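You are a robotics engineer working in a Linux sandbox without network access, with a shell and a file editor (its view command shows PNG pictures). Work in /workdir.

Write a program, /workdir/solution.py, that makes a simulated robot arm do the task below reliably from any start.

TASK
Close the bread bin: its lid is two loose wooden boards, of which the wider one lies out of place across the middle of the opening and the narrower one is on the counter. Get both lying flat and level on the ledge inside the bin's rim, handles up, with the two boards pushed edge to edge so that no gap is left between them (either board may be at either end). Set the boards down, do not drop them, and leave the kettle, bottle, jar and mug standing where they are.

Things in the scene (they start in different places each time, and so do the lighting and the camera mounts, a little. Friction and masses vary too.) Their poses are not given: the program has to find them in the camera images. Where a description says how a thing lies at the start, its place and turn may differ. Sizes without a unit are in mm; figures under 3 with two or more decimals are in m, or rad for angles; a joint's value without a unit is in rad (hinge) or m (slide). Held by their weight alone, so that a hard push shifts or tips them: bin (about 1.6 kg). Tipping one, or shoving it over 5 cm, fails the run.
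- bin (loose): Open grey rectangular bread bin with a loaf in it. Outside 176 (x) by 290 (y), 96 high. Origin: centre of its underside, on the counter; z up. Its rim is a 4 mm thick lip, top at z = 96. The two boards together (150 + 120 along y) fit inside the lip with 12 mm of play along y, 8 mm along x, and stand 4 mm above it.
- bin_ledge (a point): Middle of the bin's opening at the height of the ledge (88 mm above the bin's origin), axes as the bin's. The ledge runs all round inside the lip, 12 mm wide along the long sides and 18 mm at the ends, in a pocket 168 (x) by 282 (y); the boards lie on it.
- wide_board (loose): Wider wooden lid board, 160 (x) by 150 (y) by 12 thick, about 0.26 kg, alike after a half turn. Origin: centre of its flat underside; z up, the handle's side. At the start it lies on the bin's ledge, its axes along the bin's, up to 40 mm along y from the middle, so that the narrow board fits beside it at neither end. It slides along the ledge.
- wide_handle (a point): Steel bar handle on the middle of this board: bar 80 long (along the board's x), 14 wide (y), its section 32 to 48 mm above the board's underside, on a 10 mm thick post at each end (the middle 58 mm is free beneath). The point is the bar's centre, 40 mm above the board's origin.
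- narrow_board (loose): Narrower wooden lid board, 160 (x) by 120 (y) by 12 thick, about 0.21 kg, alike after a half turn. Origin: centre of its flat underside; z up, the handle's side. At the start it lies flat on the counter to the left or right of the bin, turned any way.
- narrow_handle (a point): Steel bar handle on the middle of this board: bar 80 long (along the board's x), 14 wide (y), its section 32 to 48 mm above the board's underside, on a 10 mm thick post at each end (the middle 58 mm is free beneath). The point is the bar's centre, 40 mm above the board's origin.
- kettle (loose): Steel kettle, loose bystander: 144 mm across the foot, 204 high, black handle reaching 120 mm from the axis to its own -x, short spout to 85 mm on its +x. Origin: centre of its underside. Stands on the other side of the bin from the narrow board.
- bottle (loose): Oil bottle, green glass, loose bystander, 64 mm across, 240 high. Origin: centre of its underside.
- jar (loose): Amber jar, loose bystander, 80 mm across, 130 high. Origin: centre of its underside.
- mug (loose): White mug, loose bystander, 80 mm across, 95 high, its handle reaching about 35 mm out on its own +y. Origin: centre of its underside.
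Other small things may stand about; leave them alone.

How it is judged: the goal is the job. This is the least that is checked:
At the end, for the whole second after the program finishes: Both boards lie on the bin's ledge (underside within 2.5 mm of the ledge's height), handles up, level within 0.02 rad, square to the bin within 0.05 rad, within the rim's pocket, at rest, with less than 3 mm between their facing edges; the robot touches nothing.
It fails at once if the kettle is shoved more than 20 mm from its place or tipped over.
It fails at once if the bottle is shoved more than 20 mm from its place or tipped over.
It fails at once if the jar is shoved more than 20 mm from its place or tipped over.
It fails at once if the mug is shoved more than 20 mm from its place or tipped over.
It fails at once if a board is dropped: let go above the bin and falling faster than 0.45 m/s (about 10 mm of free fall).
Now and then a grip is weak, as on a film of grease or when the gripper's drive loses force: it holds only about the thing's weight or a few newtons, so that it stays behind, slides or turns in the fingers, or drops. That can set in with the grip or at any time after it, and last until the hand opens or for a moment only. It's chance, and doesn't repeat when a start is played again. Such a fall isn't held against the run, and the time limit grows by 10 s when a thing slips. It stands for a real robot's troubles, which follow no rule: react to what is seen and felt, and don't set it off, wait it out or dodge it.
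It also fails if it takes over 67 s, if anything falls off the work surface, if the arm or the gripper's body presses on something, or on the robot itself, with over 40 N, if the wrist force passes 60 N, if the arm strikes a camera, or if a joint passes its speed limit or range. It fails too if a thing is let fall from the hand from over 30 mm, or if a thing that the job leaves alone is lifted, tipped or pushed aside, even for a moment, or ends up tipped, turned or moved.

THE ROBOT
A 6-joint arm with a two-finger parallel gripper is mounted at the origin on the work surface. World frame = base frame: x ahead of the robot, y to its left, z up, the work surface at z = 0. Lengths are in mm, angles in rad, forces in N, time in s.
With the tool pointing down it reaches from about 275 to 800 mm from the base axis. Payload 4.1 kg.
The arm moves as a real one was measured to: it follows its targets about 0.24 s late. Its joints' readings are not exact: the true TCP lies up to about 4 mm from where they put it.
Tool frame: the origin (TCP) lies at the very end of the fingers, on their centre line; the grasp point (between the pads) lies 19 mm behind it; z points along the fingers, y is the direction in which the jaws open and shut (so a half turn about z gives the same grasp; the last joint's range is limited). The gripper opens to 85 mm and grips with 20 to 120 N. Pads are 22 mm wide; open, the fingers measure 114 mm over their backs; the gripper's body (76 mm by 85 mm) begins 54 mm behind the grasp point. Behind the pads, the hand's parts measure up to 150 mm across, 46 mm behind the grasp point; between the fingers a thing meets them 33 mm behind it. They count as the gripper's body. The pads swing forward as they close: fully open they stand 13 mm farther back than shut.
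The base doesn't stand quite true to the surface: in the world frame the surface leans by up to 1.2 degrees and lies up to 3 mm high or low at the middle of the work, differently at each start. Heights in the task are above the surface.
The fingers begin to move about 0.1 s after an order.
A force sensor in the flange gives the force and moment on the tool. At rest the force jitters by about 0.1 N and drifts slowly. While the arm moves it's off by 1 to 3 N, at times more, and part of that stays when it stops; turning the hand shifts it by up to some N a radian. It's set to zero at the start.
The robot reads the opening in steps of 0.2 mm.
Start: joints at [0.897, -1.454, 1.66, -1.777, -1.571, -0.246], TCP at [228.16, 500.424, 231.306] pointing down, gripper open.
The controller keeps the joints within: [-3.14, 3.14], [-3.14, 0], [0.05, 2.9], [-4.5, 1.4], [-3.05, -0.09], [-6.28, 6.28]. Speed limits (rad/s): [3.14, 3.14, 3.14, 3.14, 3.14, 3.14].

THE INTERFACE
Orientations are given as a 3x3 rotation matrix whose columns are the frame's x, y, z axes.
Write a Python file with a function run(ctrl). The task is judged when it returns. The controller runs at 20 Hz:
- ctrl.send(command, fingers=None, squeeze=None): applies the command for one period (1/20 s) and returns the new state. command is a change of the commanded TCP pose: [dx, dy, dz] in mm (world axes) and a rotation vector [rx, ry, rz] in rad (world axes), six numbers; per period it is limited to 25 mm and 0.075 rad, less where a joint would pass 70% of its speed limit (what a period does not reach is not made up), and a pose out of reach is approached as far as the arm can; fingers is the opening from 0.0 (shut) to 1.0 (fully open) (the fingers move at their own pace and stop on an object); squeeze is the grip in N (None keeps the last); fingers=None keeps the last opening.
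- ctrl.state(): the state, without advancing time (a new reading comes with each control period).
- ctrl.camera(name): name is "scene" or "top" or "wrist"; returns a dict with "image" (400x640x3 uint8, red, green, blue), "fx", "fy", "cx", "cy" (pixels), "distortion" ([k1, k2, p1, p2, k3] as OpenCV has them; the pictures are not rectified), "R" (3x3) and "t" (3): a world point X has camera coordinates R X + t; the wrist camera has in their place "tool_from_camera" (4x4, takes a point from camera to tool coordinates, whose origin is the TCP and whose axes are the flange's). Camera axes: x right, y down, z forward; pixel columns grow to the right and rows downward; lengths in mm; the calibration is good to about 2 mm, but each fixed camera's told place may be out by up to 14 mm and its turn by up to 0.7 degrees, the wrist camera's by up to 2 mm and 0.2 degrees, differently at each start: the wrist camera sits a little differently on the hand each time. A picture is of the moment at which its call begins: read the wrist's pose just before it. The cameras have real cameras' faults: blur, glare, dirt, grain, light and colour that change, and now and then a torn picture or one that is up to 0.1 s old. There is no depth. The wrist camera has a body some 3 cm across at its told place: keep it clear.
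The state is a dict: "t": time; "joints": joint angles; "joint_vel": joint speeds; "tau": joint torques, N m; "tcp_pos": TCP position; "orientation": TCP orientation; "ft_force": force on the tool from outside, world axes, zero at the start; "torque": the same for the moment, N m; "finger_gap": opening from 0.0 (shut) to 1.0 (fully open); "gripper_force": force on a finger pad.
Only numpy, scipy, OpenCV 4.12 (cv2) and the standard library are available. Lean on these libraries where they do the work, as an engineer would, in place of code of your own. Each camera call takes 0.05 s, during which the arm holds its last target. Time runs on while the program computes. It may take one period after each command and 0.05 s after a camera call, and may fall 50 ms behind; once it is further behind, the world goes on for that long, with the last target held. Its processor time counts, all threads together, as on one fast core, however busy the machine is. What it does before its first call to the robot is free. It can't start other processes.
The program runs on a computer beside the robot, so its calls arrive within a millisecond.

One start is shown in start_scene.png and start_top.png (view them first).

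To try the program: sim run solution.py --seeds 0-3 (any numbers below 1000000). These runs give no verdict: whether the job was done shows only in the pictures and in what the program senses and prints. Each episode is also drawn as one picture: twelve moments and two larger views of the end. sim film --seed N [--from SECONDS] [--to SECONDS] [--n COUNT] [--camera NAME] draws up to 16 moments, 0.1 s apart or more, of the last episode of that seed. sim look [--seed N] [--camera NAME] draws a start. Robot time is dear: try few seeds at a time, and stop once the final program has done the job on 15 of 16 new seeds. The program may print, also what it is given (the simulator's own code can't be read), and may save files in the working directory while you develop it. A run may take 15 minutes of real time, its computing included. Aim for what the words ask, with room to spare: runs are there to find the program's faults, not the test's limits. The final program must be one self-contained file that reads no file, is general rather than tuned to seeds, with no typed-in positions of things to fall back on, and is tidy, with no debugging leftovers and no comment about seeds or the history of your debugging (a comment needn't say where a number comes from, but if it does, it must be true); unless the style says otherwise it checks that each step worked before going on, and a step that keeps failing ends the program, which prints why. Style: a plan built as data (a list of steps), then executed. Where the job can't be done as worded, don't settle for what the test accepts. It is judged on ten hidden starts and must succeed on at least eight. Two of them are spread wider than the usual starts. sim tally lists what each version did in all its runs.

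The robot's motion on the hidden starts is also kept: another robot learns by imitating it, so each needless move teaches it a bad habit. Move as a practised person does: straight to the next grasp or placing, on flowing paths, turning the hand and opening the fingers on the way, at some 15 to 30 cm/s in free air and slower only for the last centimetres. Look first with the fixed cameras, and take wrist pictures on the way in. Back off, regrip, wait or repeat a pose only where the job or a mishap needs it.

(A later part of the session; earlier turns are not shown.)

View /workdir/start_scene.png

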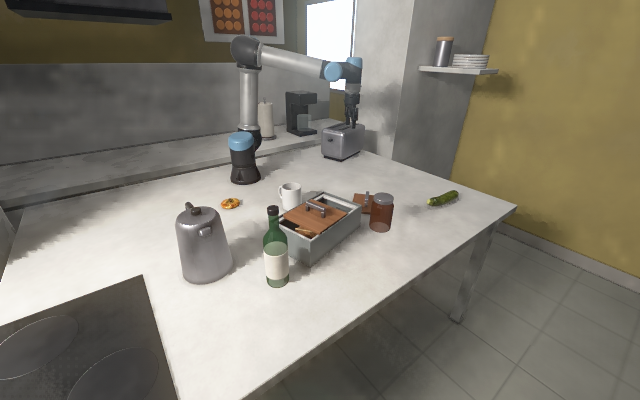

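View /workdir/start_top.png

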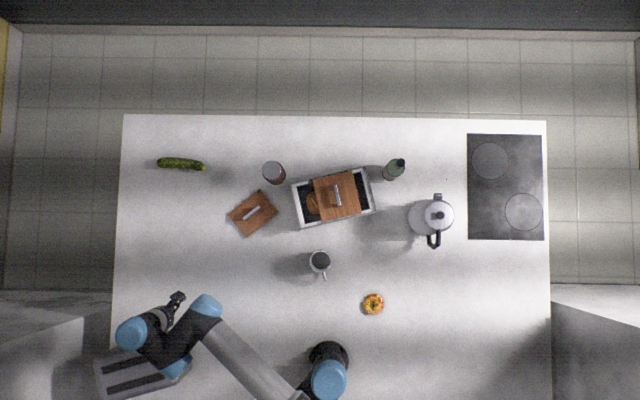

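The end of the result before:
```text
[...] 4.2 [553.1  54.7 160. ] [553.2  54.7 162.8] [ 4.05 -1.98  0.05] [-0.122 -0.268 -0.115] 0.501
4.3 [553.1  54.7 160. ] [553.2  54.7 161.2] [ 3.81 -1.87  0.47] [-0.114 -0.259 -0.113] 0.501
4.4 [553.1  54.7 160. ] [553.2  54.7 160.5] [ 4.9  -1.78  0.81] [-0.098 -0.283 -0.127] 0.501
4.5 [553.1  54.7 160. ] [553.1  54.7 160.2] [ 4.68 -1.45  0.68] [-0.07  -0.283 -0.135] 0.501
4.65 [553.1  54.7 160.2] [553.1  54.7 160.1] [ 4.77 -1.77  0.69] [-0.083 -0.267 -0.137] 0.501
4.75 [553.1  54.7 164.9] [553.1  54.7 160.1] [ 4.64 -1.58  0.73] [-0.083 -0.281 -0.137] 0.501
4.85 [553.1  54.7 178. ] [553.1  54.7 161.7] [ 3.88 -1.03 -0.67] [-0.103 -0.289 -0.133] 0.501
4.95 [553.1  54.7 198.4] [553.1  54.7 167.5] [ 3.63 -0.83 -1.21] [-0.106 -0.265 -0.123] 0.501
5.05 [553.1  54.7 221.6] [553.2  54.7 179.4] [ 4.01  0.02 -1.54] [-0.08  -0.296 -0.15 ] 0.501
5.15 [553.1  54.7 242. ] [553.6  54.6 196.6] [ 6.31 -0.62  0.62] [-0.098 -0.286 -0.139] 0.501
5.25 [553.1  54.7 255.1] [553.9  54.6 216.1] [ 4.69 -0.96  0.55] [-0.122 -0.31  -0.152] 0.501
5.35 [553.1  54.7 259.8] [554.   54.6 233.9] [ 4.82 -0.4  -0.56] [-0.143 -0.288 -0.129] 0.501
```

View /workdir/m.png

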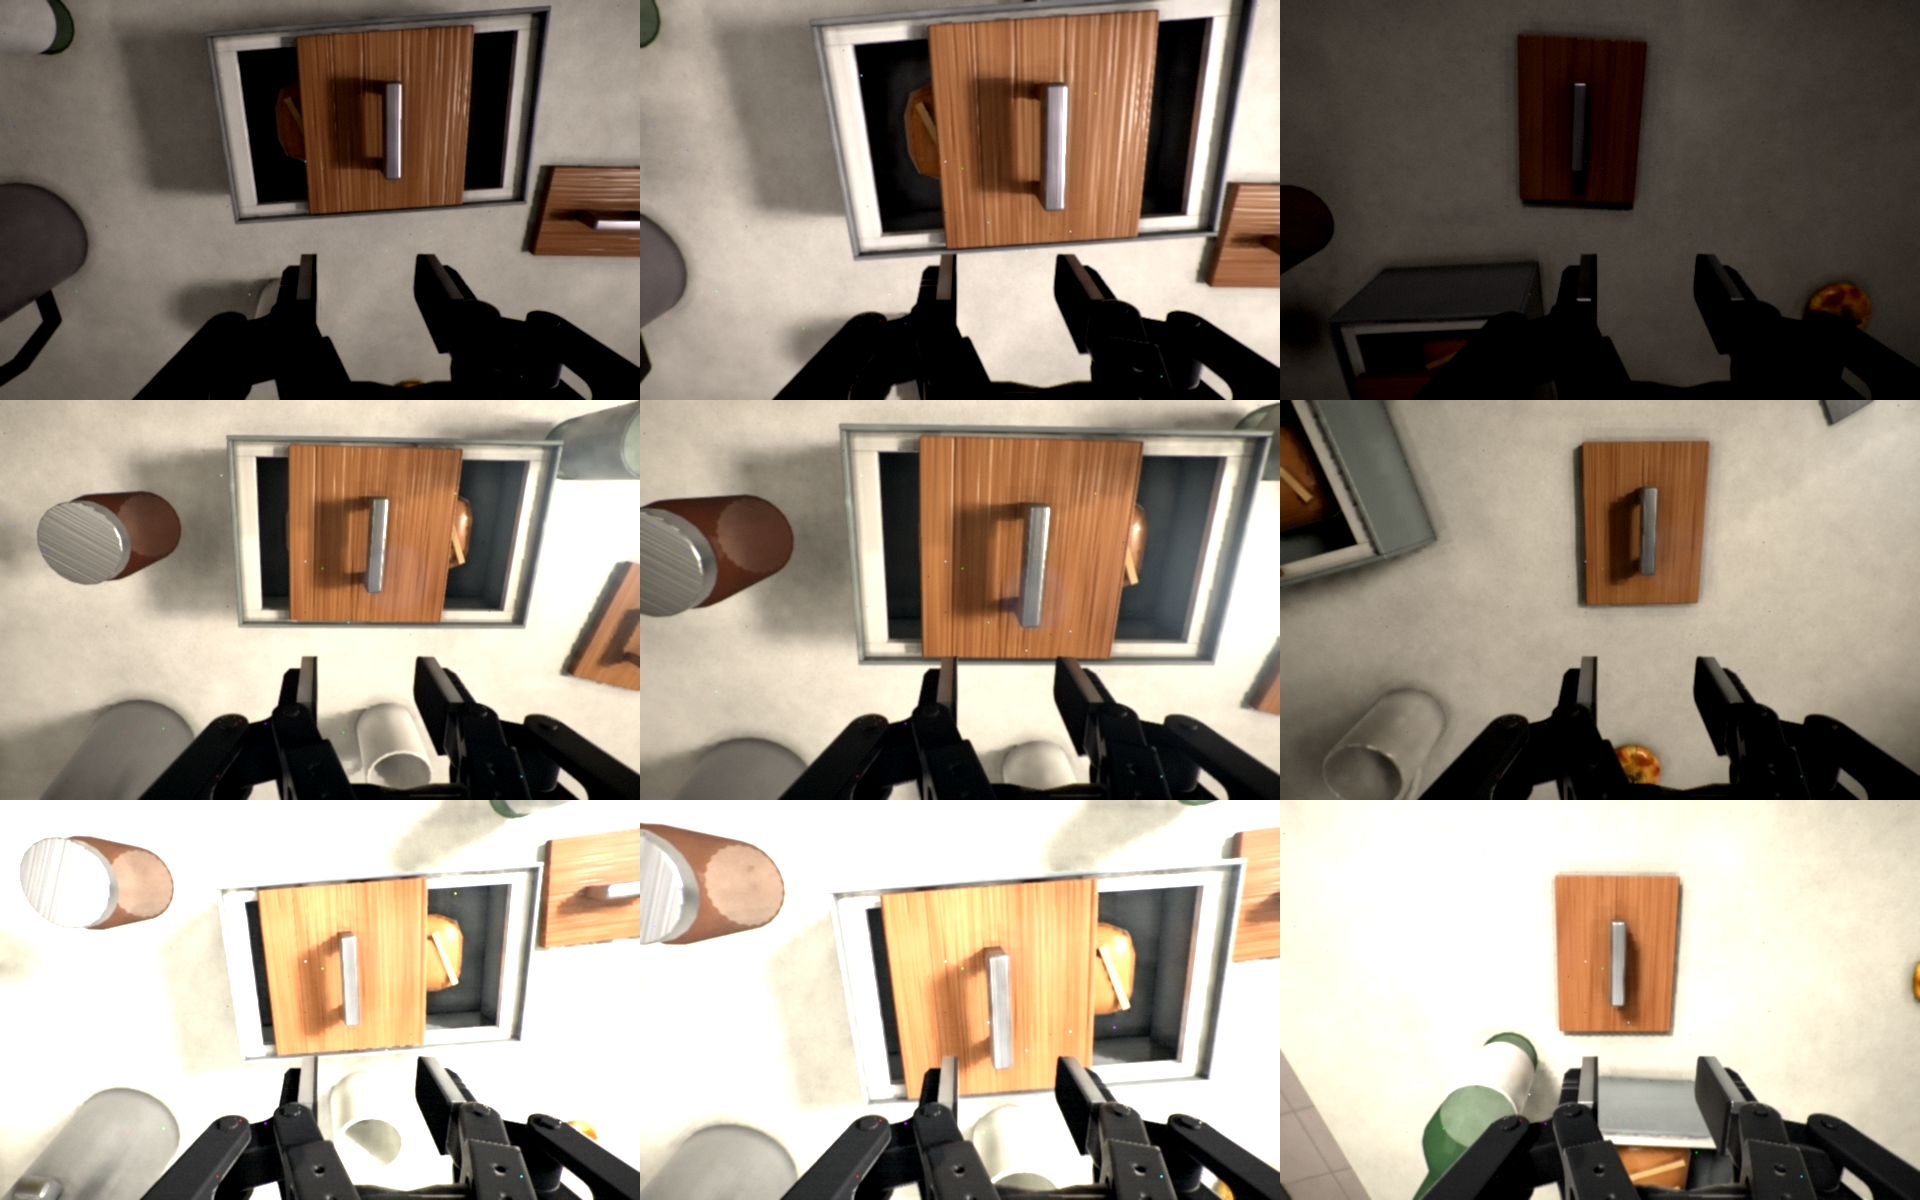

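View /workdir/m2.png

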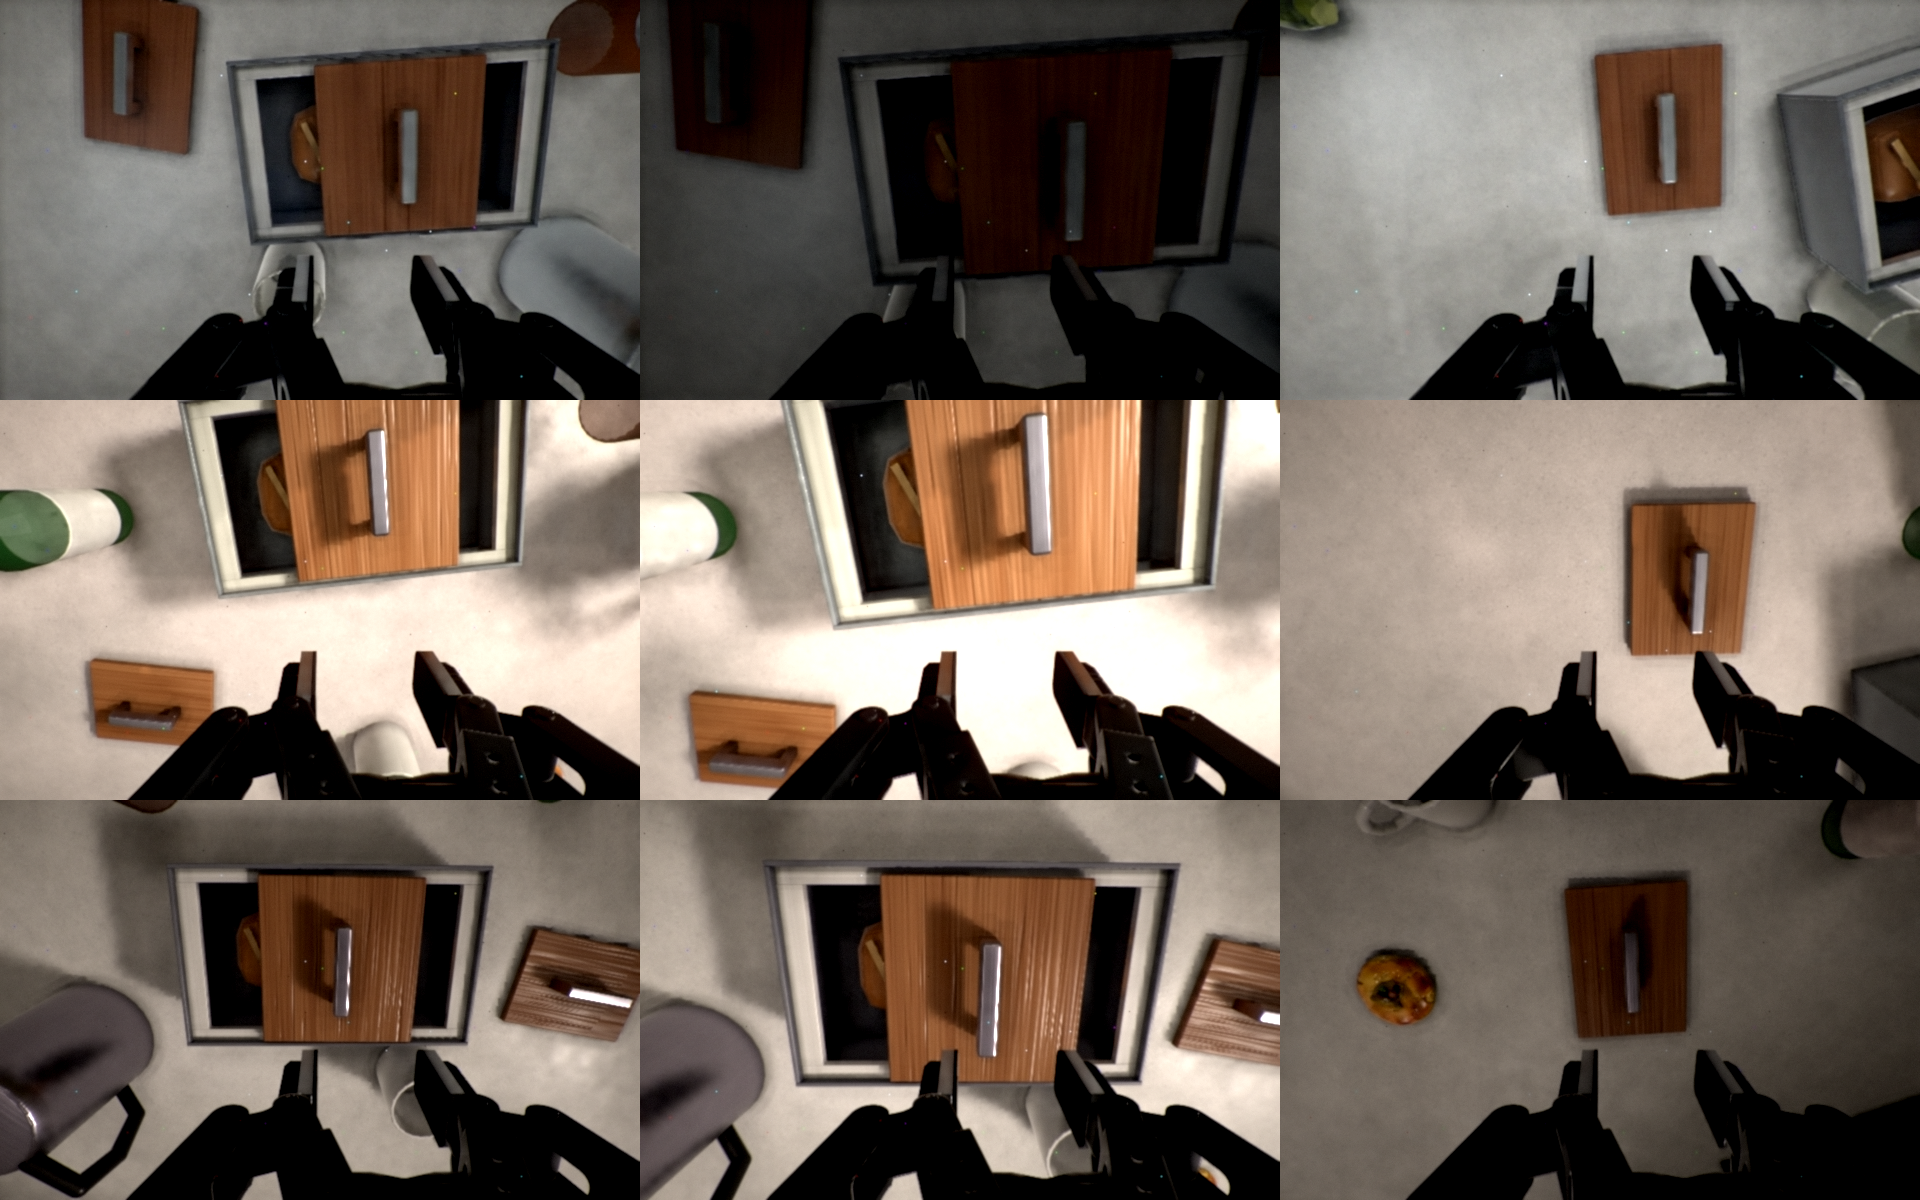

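```bash
cd /workdir; cat > p1.py <<'E'
"""Close the bread bin: slide the wide board to one end, lay the narrow one beside it, push them together.

The fixed cameras give rough places, wrist pictures taken on the way in give exact ones, and the force
sensor ends each set-down. The job is a list of steps made from what is seen (make_plan); after a mishap
the robot looks again and makes a new list.
Units are mm, rad, N and s. A pose is a 4x4 matrix in the world frame.
"""
from collections import Counter, namedtuple
from itertools import product

import cv2
import numpy as np
from scipy.ndimage import gaussian_filter1d
from scipy.spatial.transform import Rotation

cv2.setNumThreads(1)

# The things (half sizes and heights)
BOARD_X, BOARD_TOP = 80.0, 12.0
BOARD_Y = {"wide": 75.0, "narrow": 60.0}
BAR_X, BAR_Y, BAR_BOTTOM, BAR_TOP = 40.0, 7.0, 32.0, 48.0
RIM_X, RIM_Y, RIM_Z = 88.0, 145.0, 96.0
POCKET_X, POCKET_Y, LEDGE_Z = 84.0, 141.0, 88.0
OPENING_X, OPENING_Y = 72.0, 123.0
BOTTLE_RADIUS, BOTTLE_HEIGHT = 32.0, 240.0

X, Y, Z = np.eye(3)


# ---------------------------------------------------------------- geometry

def pose(position=(0, 0, 0), turn=(0, 0, 0)):
    T = np.eye(4)
    T[:3, :3] = cv2.Rodrigues(np.asarray(turn, float))[0]
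    T[:3, 3] = position
    return T


def apply(T, points):
    return np.asarray(points, float) @ T[:3, :3].T + T[:3, 3]


def between(A, B):
    """Pose B in the frame of pose A."""
    return np.linalg.inv(A) @ B


def rotvec(R):
    return Rotation.from_matrix(R[:3, :3]).as_rotvec()


def yaw_of(T):
    return np.arctan2(T[1, 0], T[0, 0])


def tilt_of(T):
    return np.arccos(np.clip(T[2, 2], -1, 1))


def unit(v):
    return v / np.maximum(np.linalg.norm(v, axis=-1, keepdims=True), 1e-9)


def moved(T, shift):
    return pose(shift) @ T


def grid(xs, ys, z):
    gx, gy = np.meshgrid(xs, ys, indexing="ij")
    return np.dstack([gx, gy, np.full_like(gx, z)])


HALF_TURN = pose(turn=np.pi * Z)


def facing(T, other):
    """T or its half turn, whichever has its x axis nearer to that of the other pose."""
    return T if T[:3, 0] @ other[:3, 0] >= 0 else T @ HALF_TURN


def median_pose(poses):
    steps = [between(poses[-1], T) for T in poses]
    return poses[-1] @ pose(np.median([S[:3, 3] for S in steps], 0), np.median([rotvec(S) for S in steps], 0))


# ---------------------------------------------------------------- vision

class View:
    """One picture with its camera's pose, as white-balanced brightness, wood-colour and green maps."""

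    def __init__(self, shot, tool=None):
        self.shot, self.tool = shot, tool
        if tool is None:
            self.from_world = np.vstack([np.column_stack([shot["R"], shot["t"]]), [0, 0, 0, 1]])
        else:
            self.from_world = np.linalg.inv(tool @ shot["tool_from_camera"])
        self.eye = np.linalg.inv(self.from_world)[:3, 3]
        rgb = cv2.GaussianBlur(shot["image"].astype(np.float32), (0, 0), 0.7)
        some = rgb[::8, ::8].reshape(-1, 3)
        greys = some[(some.min(1) > 0.68 * some.max(1)) & (some.min(1) > 12)]
        white = np.median(greys, 0) if len(greys) > 50 else np.full(3, max(some.mean(), 12.0))
        mix = np.array([[1 / 3, 1 / 3, 1 / 3], [1, -0.5, -0.5], [-0.5, 1, -0.5]]) / white
        self.maps = cv2.transform(rgb, mix)

    def project(self, points):
        c = apply(self.from_world, points)
        depth = np.maximum(c[..., 2], 1.0)
        x, y = c[..., 0] / depth, c[..., 1] / depth
        k1, k2, p1, p2, k3 = self.shot["distortion"]
        r = np.minimum(x * x + y * y, 2.0)
        radial = 1 + r * (k1 + r * (k2 + r * k3))
        u = x * radial + 2 * p1 * x * y + p2 * (r + 2 * x * x)
        v = y * radial + 2 * p2 * x * y + p1 * (r + 2 * y * y)
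        return np.stack([self.shot["fx"] * u + self.shot["cx"], self.shot["fy"] * v + self.shot["cy"]], -1)

    def sample(self, points):
        """Brightness, wood colour and green at a 2-D array of world points."""
        pixels = self.project(points).astype(np.float32)
        return cv2.split(cv2.remap(self.maps, pixels, None, cv2.INTER_LINEAR, borderMode=cv2.BORDER_REPLICATE))

    def sees(self, points):
        """Which points are inside the picture and not behind the robot's own fingers."""
        u, v = np.moveaxis(self.project(points), -1, 0)
        height, width = self.maps.shape[:2]
        seen = (u > 4) & (u < width - 5) & (v > 4) & (v < height - 5)
        if self.tool is not None:
            tip_u, tip_v = self.project(apply(self.tool, [14, 0, 0]))
            seen &= (v < tip_v) | (abs(u - tip_u) > 105 + 1.6 * (v - tip_v))
        return seen

    def at_height(self, point, z):
        """Where the line of sight through a point meets the height z."""
        return self.eye + (point - self.eye) * (z - self.eye[2]) / (point[2] - self.eye[2])


# Points on a thing's edges in its own frame, the direction across the edge in which the picture's value
# falls, and whether that value is wood colour (else brightness).
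Edges = namedtuple("Edges", "points across wood")
Fit = namedtuple("Fit", "pose quality")
SIDES = (X, -X, Y, -Y)


def side_points(side, half_x, half_y, z, spacing=5.0):
    """Points along one side of a rectangle, short of its corners."""
    out, length = (half_x, half_y) if side[0] else (half_y, half_x)
    along = np.linspace(4 - length, length - 4, max(2, int(2 * length / spacing)))
    return side * out + np.outer(along, np.cross(Z, side)) + z * Z


def join_edges(parts, wood):
    return Edges(np.vstack([p for p, _ in parts]), np.vstack([np.tile(a, (len(p), 1)) for p, a in parts]), wood)


def board_edges(name, eye, without=()):
    """The outline of a board and of its bar against the wood, seen from eye (in the board's frame)."""
    parts = []
    for side in SIDES:
        if not any(side @ other > 0.5 for other in without):
            flank_shows = eye @ side > (BOARD_X if side[0] else BOARD_Y[name])
            parts.append((side_points(side, BOARD_X, BOARD_Y[name], 0 if flank_shows else BOARD_TOP), side))
    for side in (Y, -Y):
        bar = side_points(side, BAR_X - 8, BAR_Y, BAR_BOTTOM if eye @ side > BAR_Y else BAR_TOP, 8.0)
        parts.append((bar, -side))
    return join_edges(parts, True)


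def bin_edges(eye, boards):
    """Both edges of the pale ledge and the outside of the darker lip, less what the lip or the boards hide.
    The eye and the boards' poses are in the bin's frame."""
    parts = []
    for side in SIDES:
        parts.append((side_points(side, OPENING_X, OPENING_Y, LEDGE_Z), -side))
        outside = eye @ side > (POCKET_X if side[0] else POCKET_Y)
        parts.append((side_points(side, POCKET_X, POCKET_Y, RIM_Z if outside else LEDGE_Z), side))
        if not outside:
            parts.append((side_points(side, RIM_X, RIM_Y, RIM_Z), -side))
    points, across, wood = join_edges(parts, False)
    free = np.ones(len(points), bool)
    for name, T in boards.items():
        p, e = apply(np.linalg.inv(T), points), apply(np.linalg.inv(T), eye)
        for z in (0, BOARD_TOP):
            hit = e + (p - e) * ((z - e[2]) / (p[:, 2:] - e[2]))
            free &= (abs(hit[:, 0]) > BOARD_X + 3) | (abs(hit[:, 1]) > BOARD_Y[name] + 3)
    return Edges(points[free], across[free], wood)


def edge_strength(view, points, across, wood, reach):
    """Contrast along a line across each edge point: the offsets (mm) and the contrast at each."""
    step = 0.5 * np.linalg.norm(points.mean(0) - view.eye) / view.shot["fx"]
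    offsets = step * np.arange(-int(reach / step) - 4, int(reach / step) + 5)
    light, colour, _ = view.sample(points[:, None] + across[:, None] * offsets[:, None])
    fall = -gaussian_filter1d(colour if wood else light, 2.0, axis=1, order=1, mode="nearest")
    return offsets, 7 * fall / (light.mean(1, keepdims=True) + 0.15)


def fit_edges(view, edges_at, T, reaches, up=Z, up_doubt=0.03):
    """Move pose T until the model's edges lie on the picture's. The z axis is drawn towards `up`.
    The quality is the share of the visible edge points that found their edge."""
    quality = 0.0
    for reach in reaches:
        edges = edges_at(T)
        seen = view.sees(apply(T, edges.points))
        if seen.sum() < 20:
            return Fit(T, 0.0)
        model, across = edges.points[seen], edges.across[seen] @ T[:3, :3].T
        points = apply(T, model)
        offsets, strength = edge_strength(view, points, across, edges.wood, reach)
        step, rows = offsets[1] - offsets[0], np.arange(len(model))
        best = 1 + (strength * np.exp(-0.5 * (offsets / reach) ** 2))[:, 1:-1].argmax(1)
        before, peak, after = (strength[rows, best + k] for k in (-1, 0, 1))
        fraction = np.clip(0.5 * (after - before) / np.maximum(2 * peak - before - after, 1e-6), -1, 1)
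        found = points + across * (offsets[best] + step * fraction)[:, None]
        normals = unit(np.cross(np.cross(T[:3, 2], across), found - view.eye))
        trust = np.clip((peak - 0.03) / 0.12, 0, 1)
        for scale in np.geomspace(max(reach / 2, 2 * step), max(reach / 6, 1.2 * step), 4):
            points = apply(T, model)
            miss = np.sum(normals * (found - points), 1)
            weight = np.sqrt(trust) / (1 + (miss / scale) ** 2)
            J = np.hstack([normals, np.cross(points - T[:3, 3], normals)]) * weight[:, None]
            lean = np.hstack([np.zeros((2, 3)), T[:3, :2].T]) / up_doubt
            damping = np.diag([0.03] * 3 + [2.0] * 3)
            wanted = np.concatenate([miss * weight, T[:3, :2].T @ np.cross(T[:3, 2], up) / up_doubt, np.zeros(6)])
            change = np.linalg.lstsq(np.vstack([J, lean, damping]), wanted, rcond=None)[0]
            T = pose(T[:3, 3] + change[:3], change[3:]) @ pose(-T[:3, 3]) @ T
        quality = float(np.mean((abs(miss) < 3 * step) & (trust > 0.25)))
    return Fit(T, quality)


def fit_board(view, name, T, reaches, without=(), **lean):
    return fit_edges(view, lambda P: board_edges(name, apply(np.linalg.inv(P), view.eye), without), T, reaches, **lean)


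def fit_bin(view, T, boards, reaches, **lean):
    def edges_at(P):
        return bin_edges(apply(np.linalg.inv(P), view.eye), {n: between(P, B) for n, B in boards.items()})
    return fit_edges(view, edges_at, T, reaches, **lean)


def find_bars(view, xs, ys, z, yaws, count):
    """The likeliest handle bars (bar-shaped holes in the wood colour) on a grid at height z, as poses."""
    points = grid(xs, ys, z)
    light, colour, _ = view.sample(points)
    wood = np.clip(colour / (light + 0.1), 0, 0.36) * view.sees(points).astype(np.float32)
    cell = xs[1] - xs[0]
    u, v, _ = np.moveaxis(grid(*[cell * np.arange(-(60 // cell), 60 // cell + 1)] * 2, 0), -1, 0)
    scores = []
    for yaw in yaws:
        along, across = abs(u * np.cos(yaw) + v * np.sin(yaw)), abs(v * np.cos(yaw) - u * np.sin(yaw))
        bar = (along < BAR_X - 2) & (across < BAR_Y - 1)
        ring = (along < 56) & (across < 26) & ((along > BAR_X + 6) | (across > BAR_Y + 5))
        scores.append(cv2.filter2D(wood, -1, (ring / ring.sum() - 1.5 * bar / bar.sum()).astype(np.float32)))
    best, which = np.max(scores, 0), np.argmax(scores, 0)
    bars = []
    for _ in range(count):
        i, j = np.unravel_index(best.argmax(), best.shape)
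        bars.append(pose(points[i, j], yaws[which[i, j]] * Z))
        best[np.linalg.norm(points - points[i, j], axis=2) < 70] = -1
    return bars


def board_under(view, bar, z):
    """The level board whose underside is at height z and whose bar appears where `bar` does."""
    T = bar.copy()
    T[:3, 3] = view.at_height(bar[:3, 3], z + BAR_TOP - 4) - (BAR_TOP - 4) * Z
    return T


def find_bin(view, wide):
    """The bin under the wide board: try places along the board's y and fit the best."""
    def support(T):
        edges = bin_edges(apply(np.linalg.inv(T), view.eye), {"wide": between(T, wide)})
        points = apply(T, edges.points)
        strength = edge_strength(view, points, edges.across @ T[:3, :3].T, False, 0.0)[1]
        return np.sum(np.clip(strength.max(1), 0, 0.6) * view.sees(points) * abs(edges.across[:, 1]))
    T = max((wide @ pose([0, y, -LEDGE_Z]) for y in np.arange(-66, 67, 6.0)), key=support)
    return fit_bin(view, T, {"wide": wide}, (8, 5, 3), up_doubt=0.03 if view.tool is not None else 1e-4)
E
cat > t1.py <<'E'
import pickle,time,sys
from p1 import *
def tool(s):
    T=np.eye(4);T[:3,:3]=s['orientation'];T[:3,3]=s['tcp_pos'];return T
def f(F): return f"{np.round(F.pose[:3,3],1)} yaw {yaw_of(F.pose):.4f} n {F.pose[:2,2].round(4)} q {F.quality:.2f}"
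def draw(v,items):
    im=v.shot['image'][...,::-1].astype(np.float32);im=np.clip(im*160/np.percentile(im,80),0,255).astype(np.uint8);im=cv2.resize(im,None,fx=1.5,fy=1.5)
    for T,e in items:
        P=apply(T,e.points);
        for p in v.project(P[v.sees(P)]): cv2.circle(im,tuple(((p+.5)*1.5-.5).round().astype(int).tolist()),1,(0,255,0) if e.wood else (0,0,255),-1)
    return im
if __name__=='__main__':
  ims=[]
  for k in range(6):
    d=pickle.load(open(f'd/w{k}.pk','rb'));print('==',k)
    for i,(s,sh) in enumerate(d['pics']):
        t=time.time();v=View(sh,tool(s))
        name='wide' if i<6 else 'narrow'
        if i in(6,7):continue
        p,yw=d[name[0]]
        if i in(0,8):
            bar=find_bars(v,p[0]+np.arange(-100,101,4.),p[1]+np.arange(-100,101,4.),p[2]-4,yw+np.arange(-2,3)*.08,1)[0]
            B=board_under(v,bar,p[2]-48)
        F=fit_board(v,name,B,(12,6,3));B=F.pose
        o=f"{i} z{s['tcp_pos'][2]:.0f} {f(F)}"
        if i<6:
            G=find_bin(v,B) if i==0 else fit_bin(v,G.pose,{'wide':B},(8,5,3));o+=' | '+f(G)
        print(o,round(time.time()-t,3))
        if i==3: ims.append(draw(v,[(B,board_edges(name,apply(np.linalg.inv(B),v.eye))),(G.pose,bin_edges(apply(np.linalg.inv(G.pose),v.eye),{'wide':between(G.pose,B)}))]))
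  cv2.imwrite('m.png',np.vstack([np.hstack(ims[i:i+2]) for i in(0,2,4)]))
E
OMP_NUM_THREADS=1 python t1.py
```

View /workdir/m.png

```text
== 0
0 z285 [659.4 -89.7  84.5] yaw 0.0651 n [-0.017  -0.0017] q 0.95 | [662.5 -84.5  -5.1] yaw 0.0738 n [-0.017  -0.0045] q 0.77 0.102
1 z284 [659.4 -89.6  84.3] yaw 0.0663 n [-0.0198 -0.0008] q 0.94 | [662.6 -84.5  -5. ] yaw 0.0731 n [-0.0192 -0.0062] q 0.76 0.03
2 z262 [659.  -89.7  83.9] yaw 0.0663 n [-0.0175 -0.0016] q 0.94 | [661.7 -84.3  -5.1] yaw 0.0721 n [-0.0126 -0.0083] q 0.75 0.037
3 z211 [658.5 -89.9  83. ] yaw 0.0645 n [-0.0183  0.0057] q 0.91 | [659.2 -84.2  -5.3] yaw 0.0722 n [ 0.014  -0.0066] q 0.68 0.033
4 z168 [658.2 -90.2  82.7] yaw 0.0626 n [-0.0207  0.0089] q 0.86 | [659.7 -83.2  -0.9] yaw 0.0708 n [-0.0148 -0.0577] q 0.77 0.028
5 z155 [658.2 -90.1  82.4] yaw 0.0606 n [-0.0231  0.0024] q 0.87 | [659.8 -83.6  -1. ] yaw 0.0721 n [-0.0141 -0.0489] q 0.79 0.025
8 z245 [ 536.7 -389.2   -9.4] yaw -1.5927 n [-0.0301 -0.0136] q 1.00 0.022
9 z244 [ 536.8 -388.7  -10.1] yaw -1.5893 n [-0.0331 -0.0074] q 1.00 0.015
10 z224 [ 536.2 -388.9   -8.2] yaw -1.5891 n [-0.0108  0.0184] q 0.94 0.009
11 z177 [ 535.9 -388.1  -10.3] yaw -1.5890 n [-0.0319 -0.015 ] q 1.00 0.009
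12 z137 [ 535.5 -388.    -9.5] yaw -1.5891 n [-0.0272 -0.0108] q 1.00 0.013
13 z125 [ 535.4 -388.1   -9.1] yaw -1.5889 n [-0.0307 -0.0053] q 1.00 0.023
== 1
0 z286 [708.4 -10.7  83.2] yaw -0.2812 n [-0.0116 -0.0035] q 0.91 | [701.9 -26.4  -6.8] yaw -0.2755 n [ 0.0107 -0.0327] q 0.81 0.092
1 z285 [708.3 -10.7  83.2] yaw -0.2815 n [-0.0098 -0.0023] q 0.90 | [702.1 -26.2  -6.8] yaw -0.2761 n [ 0.0058 -0.0345] q 0.81 0.032
2 z263 [707.9 -10.6  82.8] yaw -0.2814 n [-0.0055 -0.0047] q 0.89 | [700.7 -26.5  -7.2] yaw -0.2768 n [ 0.0171 -0.0354] q 0.80 0.038
3 z212 [707.2 -10.7  82.8] yaw -0.2808 n [-0.0006 -0.0048] q 0.82 | [700.4 -26.7  -5.8] yaw -0.2732 n [ 0.0185 -0.0285] q 0.78 0.031
4 z169 [706.7 -10.7  83. ] yaw -0.2816 n [-0.0007 -0.0035] q 0.86 | [701.7 -26.9  -3.1] yaw -0.2718 n [-0.0086 -0.0305] q 0.79 0.04
5 z156 [706.8 -10.7  83. ] yaw -0.2817 n [-0.0063 -0.0017] q 0.89 | [702.  -26.9  -2.5] yaw -0.2704 n [-0.0144 -0.0345] q 0.80 0.027
8 z246 [ 480.5 -332.4  -11.4] yaw -0.5158 n [-0.01   -0.0063] q 0.99 0.028
9 z245 [ 480.6 -332.1  -10.9] yaw -0.5147 n [-0.001 -0.012] q 0.94 0.015
10 z225 [ 480.4 -331.9  -11.5] yaw -0.5127 n [-0.0028 -0.0098] q 0.94 0.017
11 z178 [ 479.8 -331.5  -11.5] yaw -0.5132 n [ 0.0005 -0.0117] q 0.95 0.014
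12 z138 [ 479.5 -331.3  -10.9] yaw -0.5138 n [-0.0028 -0.0106] q 0.95 0.016
13 z126 [ 479.6 -331.5  -11. ] yaw -0.5138 n [-0.0093 -0.0022] q 0.92 0.021
== 2
0 z290 [614.6  34.5  84.3] yaw -0.3205 n [-0.0186 -0.0341] q 0.88 | [602.5   3.1  -7.5] yaw -0.3143 n [-0.026   0.0033] q 0.61 0.094
1 z288 [614.7  34.6  84.1] yaw -0.3219 n [-0.0245 -0.0331] q 0.93 | [602.2   2.9  -7.9] yaw -0.3139 n [-0.0227  0.0049] q 0.62 0.026
2 z267 [614.2  34.5  83.7] yaw -0.3218 n [-0.0236 -0.0316] q 0.88 | [606.    2.5  -7. ] yaw -0.3137 n [-0.0729 -0.0015] q 0.62 0.034
3 z215 [613.1  34.2  84.3] yaw -0.3213 n [-0.0128 -0.0386] q 0.93 | [600.5   3.3  -8.3] yaw -0.3112 n [-0.0155  0.0043] q 0.54 0.029
4 z172 [612.6  34.2  84.7] yaw -0.3221 n [-0.0093 -0.0242] q 0.92 | [598.3   3.6  -8.4] yaw -0.3182 n [0.007  0.0315] q 0.54 0.026
5 z160 [612.4  34.   85.1] yaw -0.3221 n [-0.0177 -0.0328] q 0.95 | [599.5   3.6  -8. ] yaw -0.3156 n [-0.0015  0.0304] q 0.54 0.033
8 z250 [ 562.1 -284.2   -5.2] yaw -1.8391 n [-0.025 -0.016] q 1.00 0.02
9 z248 [ 562.3 -284.1   -5.2] yaw -1.8391 n [-0.0232 -0.0069] q 1.00 0.014
10 z228 [ 561.8 -283.7   -5.8] yaw -1.8391 n [-0.0195 -0.015 ] q 1.00 0.02
11 z181 [ 561.2 -283.6   -5.5] yaw -1.8380 n [-0.0208 -0.0116] q 1.00 0.016
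12 z141 [ 560.6 -283.4   -5.2] yaw -1.8378 n [-0.0196 -0.0053] q 1.00 0.016
13 z130 [ 560.1 -283.    -5. ] yaw -1.8375 n [-0.0104 -0.0042] q 1.00 0.014
== 3
0 z287 [622.5 -83.5  84.2] yaw 0.3285 n [0.0043 0.0053] q 0.94 | [621.2 -77.3  -3. ] yaw 0.3301 n [ 0.0055 -0.0045] q 0.77 0.091
1 z286 [622.5 -83.5  84. ] yaw 0.3283 n [0.0059 0.0049] q 0.94 | [621.2 -77.3  -3.2] yaw 0.3300 n [ 0.0052 -0.0033] q 0.76 0.037
2 z264 [622.2 -83.5  83.7] yaw 0.3274 n [0.0073 0.0098] q 0.93 | [620.  -77.4  -3. ] yaw 0.3299 n [ 0.015  -0.0055] q 0.77 0.03
3 z213 [621.1 -84.2  81.3] yaw 0.3288 n [0.0159 0.0236] q 0.89 | [618.8 -77.3  -2.4] yaw 0.3307 n [ 0.0227 -0.0108] q 0.73 0.036
4 z170 [621.2 -83.7  83.7] yaw 0.3275 n [0.0076 0.0113] q 0.93 | [619.2 -77.9  -2.7] yaw 0.3295 n [0.0107 0.006 ] q 0.79 0.03
5 z157 [621.2 -83.7  83.8] yaw 0.3273 n [0.0021 0.0105] q 0.93 | [619.7 -77.8  -2.5] yaw 0.3297 n [0.0042 0.0051] q 0.76 0.038
8 z248 [620.6 205.2  -7.2] yaw 0.0883 n [ 0.0184 -0.0017] q 0.94 0.02
9 z246 [620.7 205.   -7.1] yaw 0.0872 n [ 0.0145 -0.0027] q 0.94 0.012
10 z226 [620.4 204.9  -7.2] yaw 0.0867 n [ 0.0174 -0.0058] q 0.95 0.021
11 z179 [620.  204.7  -6.7] yaw 0.0877 n [ 0.0181 -0.0016] q 0.94 0.017
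12 z139 [619.7 204.3  -6.6] yaw 0.0881 n [0.0109 0.0002] q 0.92 0.015
13 z127 [619.7 204.2  -6.1] yaw 0.0883 n [ 0.0057 -0.0025] q 0.92 0.014
== 4
0 z285 [716.3 -82.3  85.7] yaw -0.2837 n [-0.0063  0.0171] q 0.92 | [720.2 -72.6  -4.5] yaw -0.2851 n [-0.0394 -0.0178] q 0.76 0.091
1 z284 [716.3 -82.3  85.5] yaw -0.2833 n [-0.0028  0.0134] q 0.92 | [720.2 -72.9  -4.5] yaw -0.2849 n [-0.0392 -0.0145] q 0.74 0.032
2 z262 [715.8 -82.3  84.9] yaw -0.2848 n [-0.0086  0.0166] q 0.89 | [719.  -72.5  -5.1] yaw -0.2847 n [-0.0311 -0.0207] q 0.74 0.027
3 z210 [714.9 -82.5  84.2] yaw -0.2830 n [0.0005 0.0158] q 0.90 | [717.8 -72.5  -3. ] yaw -0.2922 n [-0.0192 -0.0388] q 0.75 0.02
4 z168 [714.4 -82.6  84.6] yaw -0.2817 n [0.0027 0.0166] q 0.92 | [716.4 -73.4  -2. ] yaw -0.2933 n [-0.0067 -0.0381] q 0.67 0.024
5 z155 [714.3 -82.5  84.9] yaw -0.2831 n [-0.0044  0.017 ] q 0.91 | [715.1 -74.8  -4.1] yaw -0.2757 n [0.002 0.005] q 0.81 0.027
8 z245 [562.1 282.9  -5.6] yaw 1.0665 n [0.0085 0.0185] q 0.94 0.02
9 z244 [563.  281.6  -8.2] yaw 1.0676 n [-0.0043  0.0125] q 0.92 0.014
10 z223 [562.6 281.7  -8.3] yaw 1.0687 n [-0.0057  0.0052] q 0.92 0.012
11 z176 [562.5 281.1  -8.6] yaw 1.0683 n [-0.0057  0.0077] q 0.91 0.013
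12 z137 [562.4 280.6  -8.2] yaw 1.0675 n [-0.0078  0.0066] q 0.93 0.012
13 z125 [562.3 280.3  -8. ] yaw 1.0665 n [-0.0077  0.0068] q 0.94 0.013
== 5
0 z290 [558.4  54.8  83.7] yaw -0.1460 n [-0.002  -0.0078] q 0.94 | [563.   65.5  -6.9] yaw -0.1390 n [-0.0452 -0.0142] q 0.63 0.077
1 z289 [558.4  54.8  83.8] yaw -0.1452 n [ 0.0002 -0.007 ] q 0.94 | [562.1  66.3  -6.3] yaw -0.1492 n [-0.0262 -0.0395] q 0.55 0.026
2 z267 [557.8  54.7  83.3] yaw -0.1450 n [ 0.0094 -0.0049] q 0.93 | [561.8  65.   -7.5] yaw -0.1348 n [-0.0392 -0.007 ] q 0.62 0.027
3 z216 [557.3  54.8  83.5] yaw -0.1462 n [ 0.0084 -0.0041] q 0.86 | [557.   63.9  -8.3] yaw -0.1369 n [-0.0018 -0.0027] q 0.70 0.026
4 z173 [556.7  54.6  83.7] yaw -0.1454 n [ 0.0061 -0.0072] q 0.86 | [556.5  63.8  -7.1] yaw -0.1360 n [-0.0063 -0.0105] q 0.65 0.027
5 z160 [556.6  54.6  83.5] yaw -0.1449 n [ 0.0023 -0.002 ] q 0.88 | [556.9  65.9  -3. ] yaw -0.1356 n [-0.0117 -0.0334] q 0.68 0.023
8 z250 [ 465.5 -242.7  -11.7] yaw 1.2503 n [-0.0369 -0.0423] q 0.90 0.018
9 z249 [ 465.6 -241.7  -11.9] yaw 1.2463 n [-0.0152 -0.0171] q 0.93 0.012
10 z229 [ 465.2 -241.8  -12.3] yaw 1.2464 n [-0.0161 -0.0191] q 0.90 0.014
11 z181 [ 464.7 -241.5  -11.6] yaw 1.2455 n [-0.0047 -0.0002] q 0.90 0.014
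12 z142 [ 464.3 -241.4  -10.2] yaw 1.2466 n [ 0.0339 -0.0187] q 0.91 0.013
13 z130 [ 464.2 -241.4   -9.5] yaw 1.2463 n [ 0.0383 -0.022 ] q 0.91 0.013
```

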